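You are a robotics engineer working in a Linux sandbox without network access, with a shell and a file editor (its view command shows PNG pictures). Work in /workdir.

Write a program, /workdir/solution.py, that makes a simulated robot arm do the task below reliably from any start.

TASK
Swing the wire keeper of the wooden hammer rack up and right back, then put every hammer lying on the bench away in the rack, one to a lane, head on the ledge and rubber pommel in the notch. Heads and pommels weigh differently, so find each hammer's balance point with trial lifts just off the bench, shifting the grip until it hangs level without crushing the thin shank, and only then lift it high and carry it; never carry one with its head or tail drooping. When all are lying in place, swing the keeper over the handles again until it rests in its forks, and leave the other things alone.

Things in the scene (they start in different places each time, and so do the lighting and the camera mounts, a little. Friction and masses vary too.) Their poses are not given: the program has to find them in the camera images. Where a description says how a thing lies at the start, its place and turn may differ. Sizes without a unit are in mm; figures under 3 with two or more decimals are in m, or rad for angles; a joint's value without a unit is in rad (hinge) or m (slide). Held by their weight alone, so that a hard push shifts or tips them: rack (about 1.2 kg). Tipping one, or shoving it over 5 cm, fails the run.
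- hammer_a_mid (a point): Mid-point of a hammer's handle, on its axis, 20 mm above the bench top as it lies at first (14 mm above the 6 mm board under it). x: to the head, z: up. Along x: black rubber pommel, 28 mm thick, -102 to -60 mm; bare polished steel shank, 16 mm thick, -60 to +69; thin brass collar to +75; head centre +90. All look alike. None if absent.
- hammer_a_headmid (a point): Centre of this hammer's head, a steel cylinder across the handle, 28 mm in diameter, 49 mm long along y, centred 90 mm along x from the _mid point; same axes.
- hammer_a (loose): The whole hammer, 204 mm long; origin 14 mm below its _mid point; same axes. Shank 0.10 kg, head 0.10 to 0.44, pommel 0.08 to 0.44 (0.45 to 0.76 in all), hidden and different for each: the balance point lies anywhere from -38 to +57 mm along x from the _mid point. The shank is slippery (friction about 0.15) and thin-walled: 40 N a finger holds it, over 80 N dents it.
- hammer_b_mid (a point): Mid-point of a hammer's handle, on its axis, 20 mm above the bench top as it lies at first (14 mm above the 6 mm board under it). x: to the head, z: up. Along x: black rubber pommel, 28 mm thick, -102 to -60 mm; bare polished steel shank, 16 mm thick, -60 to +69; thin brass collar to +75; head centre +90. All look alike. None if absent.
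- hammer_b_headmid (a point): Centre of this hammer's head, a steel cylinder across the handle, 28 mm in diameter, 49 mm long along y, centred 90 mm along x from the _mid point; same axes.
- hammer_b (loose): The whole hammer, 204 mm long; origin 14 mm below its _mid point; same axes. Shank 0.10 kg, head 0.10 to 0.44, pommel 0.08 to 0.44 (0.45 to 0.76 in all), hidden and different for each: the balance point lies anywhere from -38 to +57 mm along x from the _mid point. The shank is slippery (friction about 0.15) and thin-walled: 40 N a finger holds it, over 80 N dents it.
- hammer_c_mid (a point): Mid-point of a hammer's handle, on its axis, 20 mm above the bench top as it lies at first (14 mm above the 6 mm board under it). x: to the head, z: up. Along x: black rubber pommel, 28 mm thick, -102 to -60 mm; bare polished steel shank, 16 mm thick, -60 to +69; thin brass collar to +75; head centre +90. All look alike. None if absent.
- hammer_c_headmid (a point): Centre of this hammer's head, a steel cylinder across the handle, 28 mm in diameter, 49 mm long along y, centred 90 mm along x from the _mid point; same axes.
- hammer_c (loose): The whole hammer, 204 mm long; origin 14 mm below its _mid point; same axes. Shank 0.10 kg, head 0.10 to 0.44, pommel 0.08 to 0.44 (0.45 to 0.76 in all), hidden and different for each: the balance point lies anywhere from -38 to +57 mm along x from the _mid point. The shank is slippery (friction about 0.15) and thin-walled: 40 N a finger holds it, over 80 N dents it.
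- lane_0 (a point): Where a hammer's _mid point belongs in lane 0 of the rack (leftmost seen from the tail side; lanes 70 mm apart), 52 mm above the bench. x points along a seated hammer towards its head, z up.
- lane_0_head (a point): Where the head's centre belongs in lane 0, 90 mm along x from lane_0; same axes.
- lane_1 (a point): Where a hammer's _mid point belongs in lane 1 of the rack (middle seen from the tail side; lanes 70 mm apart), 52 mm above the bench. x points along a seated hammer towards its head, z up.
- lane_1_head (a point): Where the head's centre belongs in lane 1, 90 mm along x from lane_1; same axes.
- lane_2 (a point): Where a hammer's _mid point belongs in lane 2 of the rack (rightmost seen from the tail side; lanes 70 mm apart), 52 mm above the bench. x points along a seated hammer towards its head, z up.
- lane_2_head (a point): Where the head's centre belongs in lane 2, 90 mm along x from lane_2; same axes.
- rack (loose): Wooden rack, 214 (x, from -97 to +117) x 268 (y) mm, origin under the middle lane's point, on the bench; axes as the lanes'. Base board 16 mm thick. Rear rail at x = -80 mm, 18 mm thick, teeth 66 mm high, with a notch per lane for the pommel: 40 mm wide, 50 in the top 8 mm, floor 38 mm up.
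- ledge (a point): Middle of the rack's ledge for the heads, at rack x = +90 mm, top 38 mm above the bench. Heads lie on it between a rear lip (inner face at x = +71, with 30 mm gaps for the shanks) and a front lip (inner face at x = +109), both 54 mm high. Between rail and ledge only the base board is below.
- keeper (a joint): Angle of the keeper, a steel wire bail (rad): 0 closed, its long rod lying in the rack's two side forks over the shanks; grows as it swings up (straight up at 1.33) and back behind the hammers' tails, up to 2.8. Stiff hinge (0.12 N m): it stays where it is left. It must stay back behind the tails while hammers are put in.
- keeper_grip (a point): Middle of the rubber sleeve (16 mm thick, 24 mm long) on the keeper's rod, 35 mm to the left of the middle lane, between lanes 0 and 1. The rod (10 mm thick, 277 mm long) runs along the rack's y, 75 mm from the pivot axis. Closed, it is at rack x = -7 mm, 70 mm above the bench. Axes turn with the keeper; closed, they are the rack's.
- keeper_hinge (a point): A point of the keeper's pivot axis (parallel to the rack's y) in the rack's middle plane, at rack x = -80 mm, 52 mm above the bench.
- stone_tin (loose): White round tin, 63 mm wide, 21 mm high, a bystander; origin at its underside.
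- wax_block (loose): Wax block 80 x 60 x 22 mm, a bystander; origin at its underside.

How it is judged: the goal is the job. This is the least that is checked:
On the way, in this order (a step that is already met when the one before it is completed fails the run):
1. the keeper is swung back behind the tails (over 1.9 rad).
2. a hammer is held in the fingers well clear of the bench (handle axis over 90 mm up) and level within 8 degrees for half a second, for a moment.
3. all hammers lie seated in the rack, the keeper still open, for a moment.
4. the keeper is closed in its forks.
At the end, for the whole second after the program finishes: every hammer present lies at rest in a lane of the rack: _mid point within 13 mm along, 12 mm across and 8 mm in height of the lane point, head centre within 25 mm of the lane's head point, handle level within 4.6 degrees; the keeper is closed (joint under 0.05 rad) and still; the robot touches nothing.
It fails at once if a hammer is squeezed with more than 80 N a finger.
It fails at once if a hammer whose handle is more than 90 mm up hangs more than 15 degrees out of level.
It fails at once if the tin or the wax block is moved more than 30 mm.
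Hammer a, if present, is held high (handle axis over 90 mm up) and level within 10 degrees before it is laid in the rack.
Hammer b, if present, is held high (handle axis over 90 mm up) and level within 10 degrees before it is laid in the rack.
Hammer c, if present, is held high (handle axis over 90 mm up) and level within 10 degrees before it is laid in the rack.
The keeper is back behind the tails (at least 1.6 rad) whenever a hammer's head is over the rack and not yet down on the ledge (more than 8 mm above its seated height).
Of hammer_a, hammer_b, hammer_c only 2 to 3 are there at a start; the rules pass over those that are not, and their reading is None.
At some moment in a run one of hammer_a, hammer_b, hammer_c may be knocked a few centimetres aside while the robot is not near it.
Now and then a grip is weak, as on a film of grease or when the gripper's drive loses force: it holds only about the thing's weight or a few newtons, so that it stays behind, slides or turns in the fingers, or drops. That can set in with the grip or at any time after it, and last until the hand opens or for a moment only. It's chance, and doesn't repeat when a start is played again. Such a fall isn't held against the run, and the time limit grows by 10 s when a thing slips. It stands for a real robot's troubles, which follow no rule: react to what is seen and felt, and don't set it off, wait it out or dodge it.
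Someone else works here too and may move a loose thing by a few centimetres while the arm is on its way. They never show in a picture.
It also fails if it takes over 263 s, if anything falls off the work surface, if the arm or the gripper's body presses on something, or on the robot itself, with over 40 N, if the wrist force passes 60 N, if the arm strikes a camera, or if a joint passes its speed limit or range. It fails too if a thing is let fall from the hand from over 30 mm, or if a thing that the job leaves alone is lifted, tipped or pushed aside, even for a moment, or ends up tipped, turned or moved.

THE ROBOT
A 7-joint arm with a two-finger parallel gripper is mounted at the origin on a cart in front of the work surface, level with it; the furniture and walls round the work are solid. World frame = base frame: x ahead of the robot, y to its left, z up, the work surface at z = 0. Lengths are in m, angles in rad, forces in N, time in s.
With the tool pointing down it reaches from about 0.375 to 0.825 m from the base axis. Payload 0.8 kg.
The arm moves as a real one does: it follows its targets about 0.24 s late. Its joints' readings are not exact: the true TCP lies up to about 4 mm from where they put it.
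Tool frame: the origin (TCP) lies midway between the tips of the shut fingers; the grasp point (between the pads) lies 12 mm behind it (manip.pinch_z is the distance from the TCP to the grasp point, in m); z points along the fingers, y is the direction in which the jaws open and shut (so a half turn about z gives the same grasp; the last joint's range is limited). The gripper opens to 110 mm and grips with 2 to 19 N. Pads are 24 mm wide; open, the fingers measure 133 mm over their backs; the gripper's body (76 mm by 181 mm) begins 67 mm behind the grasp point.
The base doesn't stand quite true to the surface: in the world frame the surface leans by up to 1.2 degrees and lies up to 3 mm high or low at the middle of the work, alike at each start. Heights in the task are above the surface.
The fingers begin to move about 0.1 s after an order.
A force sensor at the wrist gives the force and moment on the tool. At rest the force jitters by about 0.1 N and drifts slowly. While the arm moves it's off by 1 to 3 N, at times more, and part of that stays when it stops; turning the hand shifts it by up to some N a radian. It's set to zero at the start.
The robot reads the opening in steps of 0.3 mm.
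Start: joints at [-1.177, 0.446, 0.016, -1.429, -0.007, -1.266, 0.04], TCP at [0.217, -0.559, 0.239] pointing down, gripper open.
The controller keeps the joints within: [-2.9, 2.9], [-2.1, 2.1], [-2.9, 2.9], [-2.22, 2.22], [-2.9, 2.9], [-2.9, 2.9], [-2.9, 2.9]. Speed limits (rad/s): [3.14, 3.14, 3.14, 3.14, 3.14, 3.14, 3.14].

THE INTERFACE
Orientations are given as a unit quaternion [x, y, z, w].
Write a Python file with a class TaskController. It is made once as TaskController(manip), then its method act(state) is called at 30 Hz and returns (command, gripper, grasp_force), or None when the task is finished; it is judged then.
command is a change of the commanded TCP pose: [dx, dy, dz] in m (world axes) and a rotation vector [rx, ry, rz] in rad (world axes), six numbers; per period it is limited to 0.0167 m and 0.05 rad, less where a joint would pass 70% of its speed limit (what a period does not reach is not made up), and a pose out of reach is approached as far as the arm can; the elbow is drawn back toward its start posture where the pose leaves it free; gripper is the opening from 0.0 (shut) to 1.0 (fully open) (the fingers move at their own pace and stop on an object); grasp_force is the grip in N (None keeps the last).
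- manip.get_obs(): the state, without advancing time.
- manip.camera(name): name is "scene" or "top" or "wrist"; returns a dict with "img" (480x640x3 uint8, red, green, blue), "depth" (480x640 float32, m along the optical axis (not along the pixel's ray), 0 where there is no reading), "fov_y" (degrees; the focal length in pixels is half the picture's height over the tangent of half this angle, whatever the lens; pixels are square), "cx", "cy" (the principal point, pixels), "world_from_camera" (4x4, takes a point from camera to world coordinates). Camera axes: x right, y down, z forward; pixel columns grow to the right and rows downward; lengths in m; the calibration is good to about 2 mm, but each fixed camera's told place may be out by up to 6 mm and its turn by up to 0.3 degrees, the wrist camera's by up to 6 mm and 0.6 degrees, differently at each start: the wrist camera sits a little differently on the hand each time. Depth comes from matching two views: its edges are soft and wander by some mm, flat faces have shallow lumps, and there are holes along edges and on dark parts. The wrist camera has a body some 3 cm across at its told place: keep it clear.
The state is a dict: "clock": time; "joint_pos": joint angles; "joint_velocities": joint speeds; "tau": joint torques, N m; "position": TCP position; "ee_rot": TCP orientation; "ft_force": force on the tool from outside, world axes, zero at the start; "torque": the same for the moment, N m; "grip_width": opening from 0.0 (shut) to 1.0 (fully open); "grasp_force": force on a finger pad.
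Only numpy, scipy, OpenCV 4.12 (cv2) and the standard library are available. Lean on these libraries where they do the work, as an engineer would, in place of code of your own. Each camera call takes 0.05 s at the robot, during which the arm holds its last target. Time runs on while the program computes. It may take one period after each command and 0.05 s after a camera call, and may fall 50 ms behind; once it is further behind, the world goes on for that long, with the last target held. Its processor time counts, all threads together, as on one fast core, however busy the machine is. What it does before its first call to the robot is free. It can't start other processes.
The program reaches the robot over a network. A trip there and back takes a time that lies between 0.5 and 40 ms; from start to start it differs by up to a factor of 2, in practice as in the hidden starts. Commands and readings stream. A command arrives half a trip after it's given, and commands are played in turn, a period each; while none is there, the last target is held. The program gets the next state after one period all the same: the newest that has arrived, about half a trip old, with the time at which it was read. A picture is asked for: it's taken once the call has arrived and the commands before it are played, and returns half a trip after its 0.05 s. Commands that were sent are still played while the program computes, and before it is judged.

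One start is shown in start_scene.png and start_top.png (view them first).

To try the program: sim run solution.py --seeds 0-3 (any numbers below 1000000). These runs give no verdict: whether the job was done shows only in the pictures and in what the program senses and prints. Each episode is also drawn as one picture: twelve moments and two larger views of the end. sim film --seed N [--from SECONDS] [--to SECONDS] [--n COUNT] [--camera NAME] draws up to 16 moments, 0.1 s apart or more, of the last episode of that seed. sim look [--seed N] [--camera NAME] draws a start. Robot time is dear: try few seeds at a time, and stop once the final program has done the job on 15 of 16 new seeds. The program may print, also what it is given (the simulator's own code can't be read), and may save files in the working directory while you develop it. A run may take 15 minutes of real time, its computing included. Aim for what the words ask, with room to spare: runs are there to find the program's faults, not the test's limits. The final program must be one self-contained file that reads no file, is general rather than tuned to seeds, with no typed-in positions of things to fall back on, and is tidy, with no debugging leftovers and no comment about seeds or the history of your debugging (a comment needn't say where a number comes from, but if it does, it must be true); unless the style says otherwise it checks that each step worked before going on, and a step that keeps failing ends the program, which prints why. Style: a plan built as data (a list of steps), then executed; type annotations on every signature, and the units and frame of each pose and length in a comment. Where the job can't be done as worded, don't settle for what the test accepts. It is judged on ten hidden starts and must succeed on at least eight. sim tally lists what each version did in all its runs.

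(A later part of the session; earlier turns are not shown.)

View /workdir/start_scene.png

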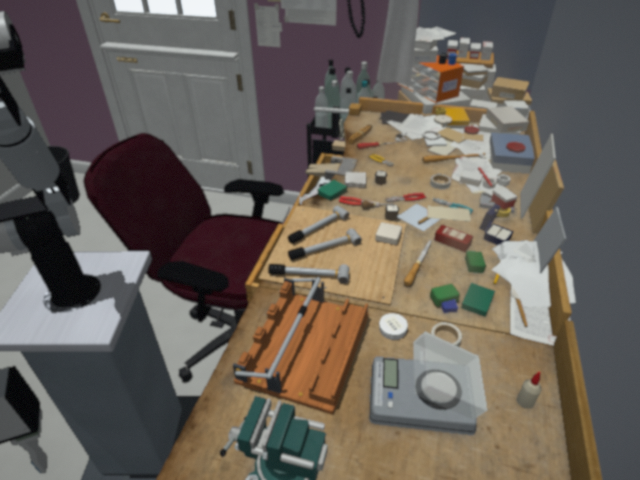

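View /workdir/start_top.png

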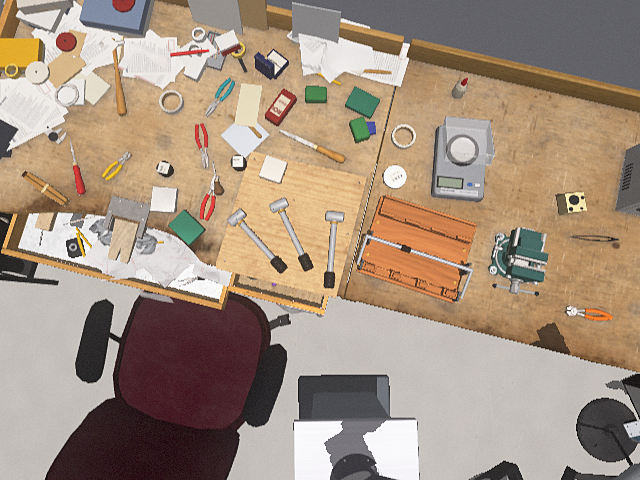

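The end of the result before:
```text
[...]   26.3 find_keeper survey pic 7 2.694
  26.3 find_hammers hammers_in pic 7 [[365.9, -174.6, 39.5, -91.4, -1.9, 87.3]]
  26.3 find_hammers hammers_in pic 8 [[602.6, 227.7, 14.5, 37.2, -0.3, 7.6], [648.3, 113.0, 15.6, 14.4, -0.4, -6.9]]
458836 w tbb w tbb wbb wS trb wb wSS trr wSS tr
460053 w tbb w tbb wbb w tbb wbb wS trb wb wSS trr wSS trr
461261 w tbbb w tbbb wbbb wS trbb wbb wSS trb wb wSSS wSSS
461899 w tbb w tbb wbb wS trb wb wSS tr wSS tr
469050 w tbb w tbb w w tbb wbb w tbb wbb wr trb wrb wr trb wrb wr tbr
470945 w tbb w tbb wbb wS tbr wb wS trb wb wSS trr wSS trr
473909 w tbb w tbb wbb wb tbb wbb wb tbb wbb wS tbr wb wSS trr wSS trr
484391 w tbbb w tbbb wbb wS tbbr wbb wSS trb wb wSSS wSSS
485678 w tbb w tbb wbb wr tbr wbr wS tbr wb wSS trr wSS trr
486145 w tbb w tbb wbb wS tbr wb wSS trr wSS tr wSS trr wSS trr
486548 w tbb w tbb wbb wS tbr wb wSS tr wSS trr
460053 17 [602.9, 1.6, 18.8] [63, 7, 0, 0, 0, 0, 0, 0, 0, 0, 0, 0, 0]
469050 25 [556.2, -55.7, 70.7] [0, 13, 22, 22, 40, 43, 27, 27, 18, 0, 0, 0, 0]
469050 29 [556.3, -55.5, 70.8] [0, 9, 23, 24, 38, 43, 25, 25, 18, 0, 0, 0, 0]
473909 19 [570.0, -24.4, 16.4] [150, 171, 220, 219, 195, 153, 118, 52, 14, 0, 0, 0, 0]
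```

```bash
cd /workdir; sed -n '175,$p' solution.py; awk 'length>104' solution.py | wc -l; python3 -m pyflakes solution.py 2>&1 | head
```

```text

def warmth(image: Array) -> Array:
    """Red against blue per pixel, -1..1: wood is warm, steel neutral, the pads cold."""
    red, blue = image[..., 0].astype(np.float32), image[..., 2].astype(np.float32)
    return (red - blue) / (red + blue + 10)


def camera_pose(shot: dict) -> Pose:
    """The camera's told pose in the world frame."""
    matrix = shot["world_from_camera"]
    return Pose.of(matrix[:3, 3], matrix[:3, :3])


@dataclass(frozen=True)
class Cloud:
    """Coloured points (m) seen by a camera."""
    points: Array
    neutral: Array   # per point: steel or rubber, not wood
    dark: Array      # per point: rubber, which looks black or dull brown

    @staticmethod
    def of(shot: dict, camera: Pose, stride: int) -> Cloud:
        """Every stride-th pixel; small holes in the depth take the nearest depth around them."""
        depth = shot["depth"]
        around = cv2.erode(np.where(depth > 0, depth, np.float32(9.0)), np.ones((5, 5), np.uint8))
        depth = np.where(depth > 0, depth, around)[::stride, ::stride]
        image = shot["img"][::stride, ::stride]
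        rows, columns = np.nonzero(depth < 3.0)
        rays = pixel_rays(shot, columns * stride, rows * stride)
        colours = image[rows, columns]
        value = colours.max(axis=1)
        lit = np.percentile(value[::7], 75)
        dark = (value < 0.5 * lit) & (colours[:, 0].astype(int) - colours[:, 2] < 0.16 * lit)
        return Cloud(camera.place(rays * depth[rows, columns, None]),
                     (warmth(colours) < 0.10) | dark, dark)

    def where(self, keep: Array) -> Cloud:
        return Cloud(self.points[keep], self.neutral[keep], self.dark[keep])


class PlanView:
    """A cloud seen from straight above: per cell its height (m) and its shares of colours."""
    CELL = 0.003  # m

    def __init__(self, cloud: Cloud) -> None:
        radius = np.hypot(*cloud.points[:, :2].T)
        cloud = cloud.where((radius > REACH[0] - 0.1) & (radius < REACH[1] + 0.15)
                            & (cloud.points[:, 2] > -0.02) & (cloud.points[:, 2] < 0.125))
        if len(cloud.points) < 500:
            raise StepFailed("the camera does not see the bench")
        self.origin = cloud.points[:, :2].min(axis=0) - 4 * self.CELL
        cells = np.rint((cloud.points[:, :2] - self.origin) / self.CELL).astype(int)
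        self.shape = tuple(cells.max(axis=0) + 5)
        index = np.ravel_multi_index(cells.T, self.shape)

        def total(values: Array) -> Array:
            sums = np.bincount(index, values, np.prod(self.shape)).reshape(self.shape)
            return cv2.GaussianBlur(sums.astype(np.float32), (3, 3), 0.6).ravel()

        count = total(np.ones(len(index)))
        self.seen = count > 0.05
        count = np.maximum(count, 1e-6)
        raised = cloud.points[:, 2] > 0.010
        self.height = total(cloud.points[:, 2]) / count
        self.wood = total(~cloud.neutral) / count
        self.dark = total(cloud.dark & raised) / count
        self.neutral = total(cloud.neutral & raised) / count

    def centres(self, mask: Array, stride: int) -> Array:
        """Centres (m, x and y) of every stride-th cell that is set in a mask."""
        cells = np.argwhere(mask.reshape(self.shape)[::stride, ::stride])
        return self.origin + cells * stride * self.CELL

    def cells(self, anchors: Array, yaw: float, probes: Array) -> Array:
        """Indices [anchor, probe] of the cells under probes (m) turned by yaw about each anchor."""
        turned = probes @ np.array([[np.cos(yaw), np.sin(yaw)], [-np.sin(yaw), np.cos(yaw)]])
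        cells = np.rint((anchors[:, None] + turned - self.origin) / self.CELL).astype(int)
        return np.ravel_multi_index((cells[..., 0], cells[..., 1]), self.shape, mode="clip")


def measure_bench(shot: dict) -> tuple[Pose, float]:
    """The bench frame in the world frame, and the height (m) at which this camera sees the top."""
    points = Cloud.of(shot, camera_pose(shot), 4).points
    radius = np.hypot(points[:, 0], points[:, 1])
    points = points[(radius > REACH[0]) & (radius < 1.0) & (np.abs(points[:, 2]) < 0.025)]
    if len(points) < 200:
        raise StepFailed("the top camera does not see the bench")
    middle = np.array([np.mean(REACH), 0.0, 0.0])
    terms = np.c_[(points - middle)[:, :2], np.ones(len(points))]
    slope_x, slope_y, height = least_squares(
        lambda plane: terms @ plane - points[:, 2], np.zeros(3), loss="cauchy", f_scale=0.002).x
    tilt = Pose(np.zeros(3), 0.0, -slope_x, slope_y)
    return replace(tilt, pos=middle - tilt.place(middle)), height


def measure_wrist_mount(shot: dict, told: Pose) -> Pose:
    """The wrist camera's pose (hand frame), shifted so that it sees the open pads where they are."""
    cold = -cv2.blur(warmth(shot["img"]), (3, 3))
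    fingers = (shot["depth"] > 0.1) & (shot["depth"] < 0.2)
    if fingers.sum() < 2000:
        raise StepFailed("the wrist camera does not see the fingers")
    near = cv2.dilate(fingers.astype(np.uint8), np.ones((15, 15), np.uint8)) > 0
    blue = near & (cold > np.median(cold[fingers]) + 0.08)
    _, _, stats, centroids = cv2.connectedComponentsWithStats(blue.astype(np.uint8))
    largest = 1 + np.argsort(-stats[1:, cv2.CC_STAT_AREA])[:2]
    if len(largest) < 2 or stats[largest, cv2.CC_STAT_AREA].min() < 1500:
        raise StepFailed("the wrist camera does not see both pads")
    pixels = centroids[largest][np.argsort(centroids[largest, 0])]
    rays = pixel_rays(shot, pixels[:, 0], pixels[:, 1])

    def miss(pos: Array) -> Array:
        pads = replace(told, pos=pos).local(PAD_CENTRES)
        return (pads / pads[:, 2:] - rays)[:, :2].ravel()

    pos = least_squares(miss, told.pos).x
    if np.linalg.norm(pos - told.pos) > 0.015:
        raise StepFailed("the pads are not where the wrist camera should see them")
    return replace(told, pos=pos)


def fit_pose(points: Array, distance: Callable[[Array], Array], guess: Pose,
             gates: Sequence[float], count: int) -> tuple[Pose, int]:
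    """Fit a shape to the points within each gate (m) of it in turn; also counts the points on it."""
    pull = np.array([0.1, 0.1, 0.1, 0.01, 0.01, 0.01])  # holds what the points leave free
    pose = guess
    points = points[np.linalg.norm(points - guess.pos, axis=1) < 0.2]
    points = thin(points, 12 * count)
    for gate in gates:
        near = thin(points[np.abs(distance(pose.local(points))) < gate], count)
        if len(near) < 30:
            return pose, 0

        def residuals(vector: Array) -> Array:
            return np.r_[distance(Pose.from_vector(vector).local(near)),
                         pull * (vector - guess.vector)]

        pose = Pose.from_vector(least_squares(
            residuals, pose.vector, loss="cauchy", f_scale=gate / 4, x_scale=1e-3 / pull,
            ftol=1e-3, max_nfev=10).x)
    return pose, int(np.sum(np.abs(distance(pose.local(points))) < gates[-1]))


def find_rack(cloud: Cloud, near: Optional[Pose] = None) -> Pose:
    """The rack's pose, by its relief: anywhere in reach, or within 8 cm of an earlier pose."""
    view = PlanView(cloud)
    probes = np.r_[grid([-0.08, 0.067], np.linspace(-0.12, 0.12, 25)),          # teeth and lip
                   grid([-0.055, -0.035, 0.02, 0.04, 0.09], [-0.144, -0.12, 0.12, 0.144]),  # sides
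                   grid([-0.115, -0.06, 0.0, 0.052, 0.082, 0.1, 0.13], np.linspace(-0.1, 0.1, 7))]
    over = np.all((probes[:, None] > RACK_BLOCKS[:, [0, 2]])
                  & (probes[:, None] < RACK_BLOCKS[:, [1, 3]]), axis=2)
    floor = 0.0 if near is None else max(near.pos[2], 0.0)
    relief = floor + (over * RACK_BLOCKS[:, 4]).max(axis=1)
    wood = view.seen & (view.wood > 0.5)
    if near is None:
        anchors = view.centres(wood & (np.abs(view.height - 0.018) < 0.008), 2)
        yaws = np.radians(np.arange(-180, 180, 5))
    else:
        steps = np.arange(-0.078, 0.08, 0.006)
        anchors = near.pos[:2] + grid(steps, steps)
        yaws = near.yaw + np.radians(np.arange(-24, 25, 4))
    if len(anchors) == 0:
        raise StepFailed("the rack is not in view")
    scores = []
    for yaw in yaws:
        cells = view.cells(anchors, yaw, probes)
        match = np.exp(-((view.height[cells] - relief) / 0.009) ** 2)
        scores.append(np.where(wood[cells], match, 0.4).mean(axis=1))
    turn, spot = np.unravel_index(np.argmax(scores), np.shape(scores))
    if scores[turn][spot] < 0.5:
        raise StepFailed("the rack is not in view")
    guess = Pose(np.r_[anchors[spot], floor], yaws[turn])
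    points = cloud.points[~cloud.neutral & (cloud.points[:, 2] > floor + 0.009)]
    # The broad flat faces fix only the height, so most of their points are left out.
    flat = np.abs(points[:, 2, None] - floor - RACK_BLOCKS[:2, 4]).min(axis=1) < 0.006
    points = np.r_[thin(points[flat], 2 * np.sum(~flat) + 1), points[~flat]]
    pose, support = fit_pose(points, rack_distance, guess, (0.009, 0.005, 0.003), 900)
    if support < 400 or abs(pose.pos[2]) > 0.012 or np.hypot(pose.pitch, pose.roll) > 0.06:
        raise StepFailed("what is in view does not fit the rack")
    return pose.upright()


def looks_like_hammer(cloud: Cloud, pose: Pose) -> bool:
    """Whether the shank, the dark pommel and the whole head are seen at a pose."""
    local = pose.local(cloud.points)
    on_it = np.abs(hammer_distance(local)) < 0.004
    (x, y, _), dark = local[on_it].T, cloud.dark[on_it]
    head = x > HEAD_X - END_RADIUS
    ends = [head & (y > 0.011), head & (y < -0.011)]
    if abs(np.sin(pose.roll)) > 0.5:  # standing on end, the head shows only its upper half
        ends = [ends[0] | ends[1]] * 2
    parts = [np.abs(x) < 0.055, dark & (x < POMMEL_X[1]), *ends]
    return len(x) > 100 and all(part.mean() > share
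                                for part, share in zip(parts, (0.15, 0.06, 0.025, 0.025)))


def find_hammers(cloud: Cloud) -> list[Pose]:
    """Poses of all hammers in view: a black pommel, a thin steel shank and a steel head in a row."""
    view = PlanView(cloud)
    pommel_x = np.mean(POMMEL_X)
    shank_xs = np.linspace(-0.05, 0.06, 10)
    clear = 1 - view.neutral
    parts = [  # a layer of the view, and the probes (m, hammer frame) at which it should be set
        (view.neutral, grid(shank_xs, [-0.003, 0.003])),
        (view.neutral, grid([HEAD_X - 0.006, HEAD_X + 0.006], [-0.018, -0.010, 0.0, 0.010, 0.018])),
        (view.dark, grid(pommel_x + np.linspace(-0.017, 0.017, 5), [-0.008, 0.0, 0.008])),
        (clear, grid(shank_xs, [-0.017, 0.017])),
        (clear, np.r_[grid([-0.111, 0.113], [-0.006, 0.006]), grid([HEAD_X], [-0.033, 0.033])])]
    anchors = view.centres(view.dark > 0.6, 1)  # where a pommel's middle may be
    if len(anchors) == 0:
        return []
    yaws = np.radians(np.arange(-180, 180, 2))
    scores = np.zeros((len(yaws), len(anchors)))
    for row, yaw in zip(scores, yaws):
        alive, score = np.arange(len(anchors)), np.ones(len(anchors))
        for layer, probes in parts:
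            share = layer[view.cells(anchors[alive], yaw, probes - [pommel_x, 0])].mean(axis=1)
            score = score * share
            keep = (score > 0.2) & (share > 0.4)
            alive, score = alive[keep], score[keep]
        row[alive] = score
    cloud = cloud.where(cloud.neutral)
    found = []  # (pose, points on it)
    span = HEAD_X - pommel_x
    while scores.max() > 0:
        turn, spot = np.unravel_index(np.argmax(scores), scores.shape)
        anchor, yaw = anchors[spot], yaws[turn]
        scores[:, np.linalg.norm(anchors - anchor, axis=1) < 0.022] = 0
        tail_z, head_z = view.height[view.cells(anchor[None], yaw, grid([0, span], [0]))[0]]
        fits = []
        for roll, head_top in ((0.0, END_RADIUS), (np.pi / 2, HEAD_HALF_LENGTH)):  # lying, on end
            pitch = np.arctan2(tail_z - END_RADIUS - head_z + head_top, span)
            pommel = Pose(np.r_[anchor, tail_z - END_RADIUS], yaw, pitch, roll)
            guess = replace(pommel, pos=pommel.place([-pommel_x, 0, 0]))
            fits.append(fit_pose(cloud.points, hammer_distance, guess, (0.010, 0.004), 500))
        found.append(max(fits, key=lambda fit: fit[1]))
    hammers: list[Pose] = []
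    for pose, _ in sorted(found, key=lambda fit: -fit[1]):
        if is_new(pose, hammers) and looks_like_hammer(cloud, pose):
            hammers.append(pose)
    return hammers


def is_new(hammer: Pose, known: Sequence[Pose]) -> bool:
    """Whether a hammer is none of the known ones, either way round, as seen from above."""
    ends = np.outer([-0.05, 0.05], [1, 0, 0])
    return all(np.linalg.norm((hammer.place(ends) - other.place(way * ends))[:, :2], axis=1).max() > 0.025
               for other in known for way in (1, -1))


def track_hammer(cloud: Cloud, guess: Pose, pivot_x: float) -> Optional[Pose]:
    """A hammer close to a guessed pose, perhaps sunk or tipped about pivot_x (m, hammer frame)."""
    points = cloud.points[cloud.neutral]
    points = points[np.linalg.norm(guess.local(points) * [0.3, 1, 0.5], axis=1) < 0.05]
    if len(points) < 100:
        return None
    sample = thin(points, 400)
    pivot = np.array([pivot_x, 0.0, 0.0])
    starts = [guess * Pose(pivot - sunk * UP, 0.0, pitch) * Pose(-pivot)
              for sunk in (0.0, 0.005, 0.010) for pitch in np.radians(np.arange(-28, 29, 4))]
    start = min(starts, key=lambda pose: np.minimum(
        np.abs(hammer_distance(pose.local(sample))), 0.004).sum())
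    pose, _ = fit_pose(points, hammer_distance, start, (0.008, 0.003), 600)
    local = pose.local(points)
    on_it = local[np.abs(hammer_distance(local)) < 0.002]
    on_ends = np.sum((on_it[:, 0] < POMMEL_X[1] + 0.002) | (on_it[:, 0] > HEAD_X - END_RADIUS))
    around = np.sum(hammer_distance(local) < 0.012)
    return pose if len(on_it) > max(300, 0.6 * around) and on_ends > 30 else None


def find_sleeve(cloud: Cloud, expected: Pose) -> Optional[Array]:
    """Middle (m) of the keeper's sleeve, if it is seen close to its expected pose (rack's axes)."""
    def distance(points: Array) -> Array:
        return np.minimum(cylinder_distance(points, 1, (0, 0, 0), SLEEVE_RADIUS, 0.012),
                          cylinder_distance(points, 1, (0, 0, 0), ROD_RADIUS, 0.05))

    pose, _ = fit_pose(cloud.points[cloud.neutral], distance, expected, (0.007, 0.003), 500)
    rubber = np.abs(distance(pose.local(cloud.points[cloud.dark]))) < 0.003
    close = np.linalg.norm(pose.pos - expected.pos) < 0.007
    return pose.pos if close and rubber.sum() > 60 else None


def head_drop(hammer: Pose) -> float:
    """How far (m) the head reaches below the handle's axis, given the hammer's roll."""
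    return END_RADIUS * abs(np.cos(hammer.roll)) + HEAD_HALF_LENGTH * abs(np.sin(hammer.roll))


def over_rack(hammer: Pose, rack: Pose) -> bool:
    """Whether a hammer's mid-point is over the rack's base board."""
    x, y, _ = rack.local(hammer.pos)
    x_from, x_to, y_from, y_to, _ = RACK_BLOCKS[0]
    return x_from < x < x_to and y_from < y < y_to
< truncated lines 292-708 >
...swung + rolled * UP + give)

        def stuck_or_lost() -> bool:
            return np.linalg.norm(robot.wrench(2)[:3] - rest) > 15.0 or robot.width < SLEEVE_RADIUS

        if (yield from robot.follow(on_arc, 1.0 + 2.0 * abs(goal - start), stuck_or_lost)):
            raise StepFailed("the keeper stuck or left the fingers")
        yield from robot.settle()
        if goal == 0.0:  # press on until the forks push back
            down = axes @ (sleeve_point(-0.18) - sleeve_point(0.0))
            yield from robot.go(replace(robot.target, pos=robot.target.pos + down), 0.01,
                                lambda: robot.wrench(2)[2] - rest[2] > 4.5)
        robot.halt()
        yield from robot.jaws(SLEEVE_OPENING, SLEEVE_SQUEEZE)
        yield from robot.move(robot.target.raised(0.04))

    # ------------------------------------------------------------ the hammers

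    def choose_hammer(self) -> Work:
        """The hammer left unfinished, or one lying on top of things, or the one with most room."""
        if not self.loose:
            raise StepFailed("no loose hammer is in view")
        if self.work is not None and self.work.last_at is not None:
            pose = min(self.loose, key=lambda hammer: np.linalg.norm(hammer.pos - self.work.last_at))
            return Work(pose, self.work.balance)

        def room(hammer: Pose) -> float:
            shank = hammer.place(np.outer(np.linspace(-0.05, 0.07, 13), [1, 0, 0]))
            return min((hammer_distance(other.local(shank)).min()
                        for other in self.loose if other is not hammer), default=1.0)

        return Work(max(self.loose, key=lambda hammer: (hammer.pos[2] > 0.036, room(hammer))))

    def free_lane(self, hammer: Pose) -> int:
        """The first lane with nothing lying in it or across it, but for this hammer."""
        others = self.on_rack[hammer_distance(hammer.local(self.on_rack)) > 0.015]
        across = self.rack.local(others)[:, 1]
        for lane, y in enumerate(LANES_Y):
            if lane not in self.seated and np.sum(np.abs(across - y) < 0.025) < 100:
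                return lane
        raise StepFailed("no lane is free")

    def grasp_pose(self, grip_x: float) -> Pose:
        """The hand's pose for gripping the lying hammer's shank at grip_x (m, hammer frame)."""
        hammer = self.work.pose
        pitch = hammer.pitch if abs(hammer.pitch) > np.radians(2.5) else 0.0
        axis = Pose(hammer.place([grip_x, 0, 0]), hammer.yaw, pitch)
        return axis * Pose(-SHANK_DEPTH * UP)

    def in_the_way(self, *grips: float) -> Array:
        """Points (m, hammer frame) that the open fingers would meet at or between grips (m)."""
        points = replace(self.work.pose, roll=0.0).local(self.work.around)
        x, y, z = points.T
        above_tips = z + SHANK_DEPTH
        backs = SHANK_OPENING / 2 + 0.010 + 0.3 * np.minimum(above_tips, 0.03)  # the fingers taper
        edges = 0.013 + 0.3 * np.minimum(above_tips, 0.03)
        hit = ((x > min(grips) - edges) & (x < max(grips) + edges)
               & (np.abs(y) < backs) & (above_tips > 0.003))
        real = hit.sum() > 12 or np.sum(hit & (above_tips > 0.012)) > 3  # not just stray depths
        return points[hit & real]

    def roomiest_grip(self, wanted: float, within: float) -> float:
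        """The least obstructed grip within a distance of the wanted one (m, hammer frame)."""
        grips = wanted + 0.003 * np.arange(-33, 34)
        grips = grips[(np.abs(grips - wanted) <= within)
                      & (grips >= GRIP_RANGE[0]) & (grips <= GRIP_RANGE[1])]
        return float(min(grips, key=lambda x: (len(self.in_the_way(x)), abs(x - wanted))))

    def next_grip(self) -> float:
        """Where to grip next (m, hammer frame): the balance point, short of the lip if that will do."""
        point = self.work.balance.point
        return self.roomiest_grip(min(point, max(LIP_CLEAR_X, point - 0.007)), 0.004)

    def relocate(self) -> None:
        """Update the lying hammer's pose from close by."""
        work = self.work
        pose = track_hammer(self.robot.wrist_view(), work.pose, 0.0)
        if pose is None:
            raise StepFailed("the hammer is not where it was")
        work.pose, work.last_at = pose, pose.pos

    def approach(self) -> Motion:
        """Find a loose hammer with the wrist camera and bring the open fingers just above it."""
        robot = self.robot
        if self.keeper < 2.0:
            yield from self.open_keeper()
            yield from self.survey()
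        work = self.work = self.choose_hammer()
        work.lane = self.free_lane(work.pose)
        for tries_left in (2, 1, 0):
            robot.opening = FULL_OPENING
            yield from robot.go(work.pose.upright().raised(LOOK_Z - 0.04))
            cloud = robot.wrist_view()
            seen = [hammer for hammer in self.hammers_in(cloud) if seated_lane(hammer, self.rack) is None
                    and np.linalg.norm(hammer.pos - work.pose.pos) < 0.1]
            if not seen:
                raise StepFailed("the hammer is not in the wrist camera's view")
            work.pose = min(seen, key=lambda hammer: np.linalg.norm(hammer.pos - work.pose.pos))
            points = cloud.points[np.linalg.norm(cloud.points - work.pose.pos, axis=1) < 0.15]
            work.around = points[hammer_distance(work.pose.local(points)) > 0.007]
            work.grip_x = self.roomiest_grip(self.next_grip(), 0.1)
            robot.opening = SHANK_OPENING
            hover = self.grasp_pose(work.grip_x).raised(0.04)
            if (yield from robot.go(hover, stop=self.bump_guard())):
                raise StepFailed("the hand met something on the way to the hammer")
            try:
                return self.relocate()
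            except StepFailed:
                if not tries_left:
                    raise
                yield from robot.move(robot.target.raised(0.08))

    def dropped(self) -> bool:
        return self.robot.width < SHANK_RADIUS

    def look_in_hand(self) -> Cloud:
        """Update the held hammer's pose in the hand; returns the view it was measured in."""
        robot, work = self.robot, self.work
        if self.dropped():
            raise StepFailed("the hammer slipped out of the fingers")
        cloud = robot.wrist_view()
        pose = track_hammer(cloud, robot.pose * work.held, work.grip_x)
        if pose is None:
            raise StepFailed("the hammer is not where it was in the fingers")
        work.held = robot.pose.inverse() * pose
        return cloud

    def grip_shank(self, grip_x: float) -> Motion:
        """Close on the shank at grip_x (m, hammer frame); returns the wrench read just before."""
        robot, work = self.robot, self.work
        grasp = self.grasp_pose(grip_x)
        guard = self.bump_guard()
        way = [grasp]
        if (np.linalg.norm((grasp.pos - robot.target.pos)[:2]) > 0.003
                and robot.target.pos[2] > grasp.pos[2] + 0.02):  # line up before going down
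            way.insert(0, grasp.at_height(robot.target.pos[2]))
        for pose in way:
            if (yield from robot.go(pose, 0.05, guard)):
                raise StepFailed("the fingers met something on the way to the shank")
        yield from robot.wait(0.3)
        rest, lying = robot.wrench(12), robot.pose.inverse() * work.pose
        yield from robot.jaws(0.0, SHANK_SQUEEZE)
        if abs(robot.width - 2 * SHANK_RADIUS) > 0.004:
            raise StepFailed("the fingers did not close on the shank")
        work.held, work.grip_x = lying, grip_x
        return rest

    def set_back(self) -> Motion:
        """Lower the hammer after a small lift, open the fingers and see how it lies."""
        robot = self.robot
        down = robot.target.raised(-TRIAL_LIFT - 0.001)
        if not self.dropped() and (yield from robot.go(down, 0.03, self.bump_guard())):
            robot.halt()
        self.work.held = None
        yield from robot.jaws(SHANK_OPENING, SHANK_SQUEEZE)
        self.relocate()

    def pull_clear(self, obstacle: Array) -> Motion:
        """Draw the hammer sideways, away from points (m, hammer frame) that block a grip."""
        robot, work = self.robot, self.work
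        print("   no room for the fingers: drawing the hammer aside")
        yield from self.grip_shank(work.grip_x)
        yield from robot.go(robot.target.raised(TRIAL_LIFT), 0.025)
        aside = Pose(np.array([0.0, -0.025 * np.sign(obstacle[:, 1].mean()), 0.0]))
        if (yield from robot.go(robot.target * aside, 0.03, self.bump_guard())):
            robot.halt()
        work.pose = (robot.pose * work.held).raised(-TRIAL_LIFT)
        yield from self.set_back()
        yield from robot.go(robot.target.raised(0.025))

    def trial_lift(self, grip_x: float, tolerance: float) -> Motion:
        """Grip at grip_x (m, hammer frame) and lift just off the bench.

        Returns True if the hammer hangs level and the grip is within tolerance (m) of the best one.
        """
        robot, work = self.robot, self.work
        rest = yield from self.grip_shank(grip_x)
        lying = work.held
        yield from robot.go(robot.target.raised(TRIAL_LIFT), 0.025)
        yield from robot.wait(0.4)
        if self.dropped():
            print(f"   trial at {grip_x * 1e3:+.0f} mm: the hammer stayed behind")
            return False
        self.look_in_hand()

        force, moment = np.split(robot.wrench(12) - rest, 2)
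        load = -force[2]
        droop = work.held.pitch - lying.pitch
        sunk = (lying.place([grip_x, 0, 0]) - work.held.place([grip_x, 0, 0]))[2]
        level = abs(droop) < np.radians(1.5)
        if level:  # hanging free, it pulls straight down: that beats the sensor's sideways reading
            force = -load * robot.from_world.matrix[:, 2]
        lever = robot.pose.matrix @ ((SHANK_DEPTH - SENSOR_Z) * UP)
        moment = (moment - np.cross(lever, force)) @ robot.pose.matrix[:, 1]
        work.grip_x = grip_x = float(work.held.local(SHANK_DEPTH * UP)[0])
        print(f"   trial at {grip_x * 1e3:+.0f} mm: droop {np.degrees(droop):+.1f} deg, "
              f"load {load:.1f} N, moment {moment:+.3f} N m")
        if sunk > 0.003 or not (3.5 if level else 1.0) < load < 8.5:  # it slid, or a finger touched
            return False
        if not level:
            work.balance.drooped(grip_x, load, moment, droop > 0)
            return False
        work.balance.hung_level(grip_x, load, moment)
        return abs(self.next_grip() - grip_x) < tolerance

    def find_balance(self) -> Motion:
        """Shift the grip from one trial lift to the next until the hammer hangs level."""
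        for trial in range(MAX_TRIALS):
            grip_x = self.next_grip()
            obstacle = self.in_the_way(self.work.grip_x, grip_x)
            if len(obstacle):
                yield from self.pull_clear(obstacle)
            elif (yield from self.trial_lift(grip_x, 0.003 + 0.0005 * trial)):
                return
            else:
                yield from self.set_back()
        raise StepFailed(f"the hammer did not hang level in {MAX_TRIALS} trial lifts")

    def hand_for(self, hammer: Pose) -> Pose:
        """The hand's pose that puts the held hammer's handle at a pose, leaving its roll alone."""
        return hammer * replace(self.work.held, roll=0.0).inverse()

    def move_hammer(self, goal: Pose, speed: float) -> Motion:
        """Bring the held hammer to a pose and look at it there; returns that view."""
        yield from self.robot.go(self.hand_for(goal), speed, self.dropped)
        cloud = self.look_in_hand()
        if abs((self.robot.pose * self.work.held).pitch) > np.radians(4):
            raise StepFailed("the hammer turned in the fingers")
        return cloud

    def lift_high(self) -> Motion:
        hammer = self.robot.pose * self.work.held
        if abs(hammer.pitch) > np.radians(4):  # picked up aslant: level it at its upper end's height
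            upper = hammer.place([[POMMEL_X[0], 0, 0], [HEAD_X, 0, 0]])[:, 2].max()
            yield from self.move_hammer(hammer.upright().at_height(upper), 0.06)
        yield from self.move_hammer(hammer.upright().at_height(CARRY_Z), 0.1)

    def seat(self) -> Pose:
        """Where the held hammer belongs: in its lane, set back a little if the fingers need room."""
        back = np.clip(self.work.grip_x - (LIP_CLEAR_X - 0.002), 0.0, 0.002)
        return self.rack * Pose(np.array([-back, LANES_Y[self.work.lane], SEAT_Z]))

    def carry(self) -> Motion:
        """Carry the hammer over its lane, following the rack if it has been moved."""
        for _ in range(3):
            aim = self.seat()
            cloud = yield from self.move_hammer(aim.at_height(CARRY_Z), 0.2)
            self.rack = find_rack(cloud, self.rack)
            if np.linalg.norm(self.seat().pos - aim.pos) < 0.008:
                return
        raise StepFailed("the rack does not stay in one place")

    def lay_down(self) -> Motion:
        """Line the hammer up just above the teeth, lower it until the rack bears it, and let go."""
        robot, work = self.robot, self.work
        yield from self.move_hammer(self.seat().raised(0.036), 0.1)
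        goal = self.hand_for(self.seat())
        goal = replace(goal, pos=goal.pos + (robot.target.pos - robot.pose.pos))
        hanging = robot.wrench(6)[2]

        def borne() -> bool:
            return robot.wrench(2)[2] - hanging > 4.0 or self.dropped()

        if not (yield from robot.move(goal.raised(0.003), 0.04, borne)):
            yield from robot.go(goal.raised(-0.003), 0.01, borne)
        robot.target = robot.target.at_height(robot.pose.pos[2] - 0.001)
        yield from robot.settle()
        above_seat = (robot.pose * work.held).pos[2] - self.seat().pos[2]
        allowed = 0.005 if work.grip_x < LIP_CLEAR_X else 0.014  # else the fingers rest on the lip
        allowed += head_drop(work.held) - END_RADIUS
        if above_seat > allowed and not self.dropped():
            raise StepFailed("the hammer caught on the rack")
        yield from robot.jaws(SHANK_OPENING, SHANK_SQUEEZE)
        work.held, work.last_at = None, robot.pose.pos
        yield from robot.move(robot.target.raised(0.04))


class TaskController:
    """Runs the job, one control period per call of `act`."""

    def __init__(self, manip: Any) -> None:
        self.manip = manip
        self.robot: Optional[Robot] = None
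        self.motion: Optional[Motion] = None

    def act(self, state: dict) -> Optional[tuple[Array, float, float]]:
        if self.robot is None:
            try:
                self.robot = Robot(self.manip, state)
            except StepFailed as failure:
                print(f"giving up: {failure}")
                return None
            self.motion = Job(self.robot).run()
        self.robot.read(state)
        try:
            next(self.motion)
        except StopIteration:
            return None
        return self.robot.command()
4
```

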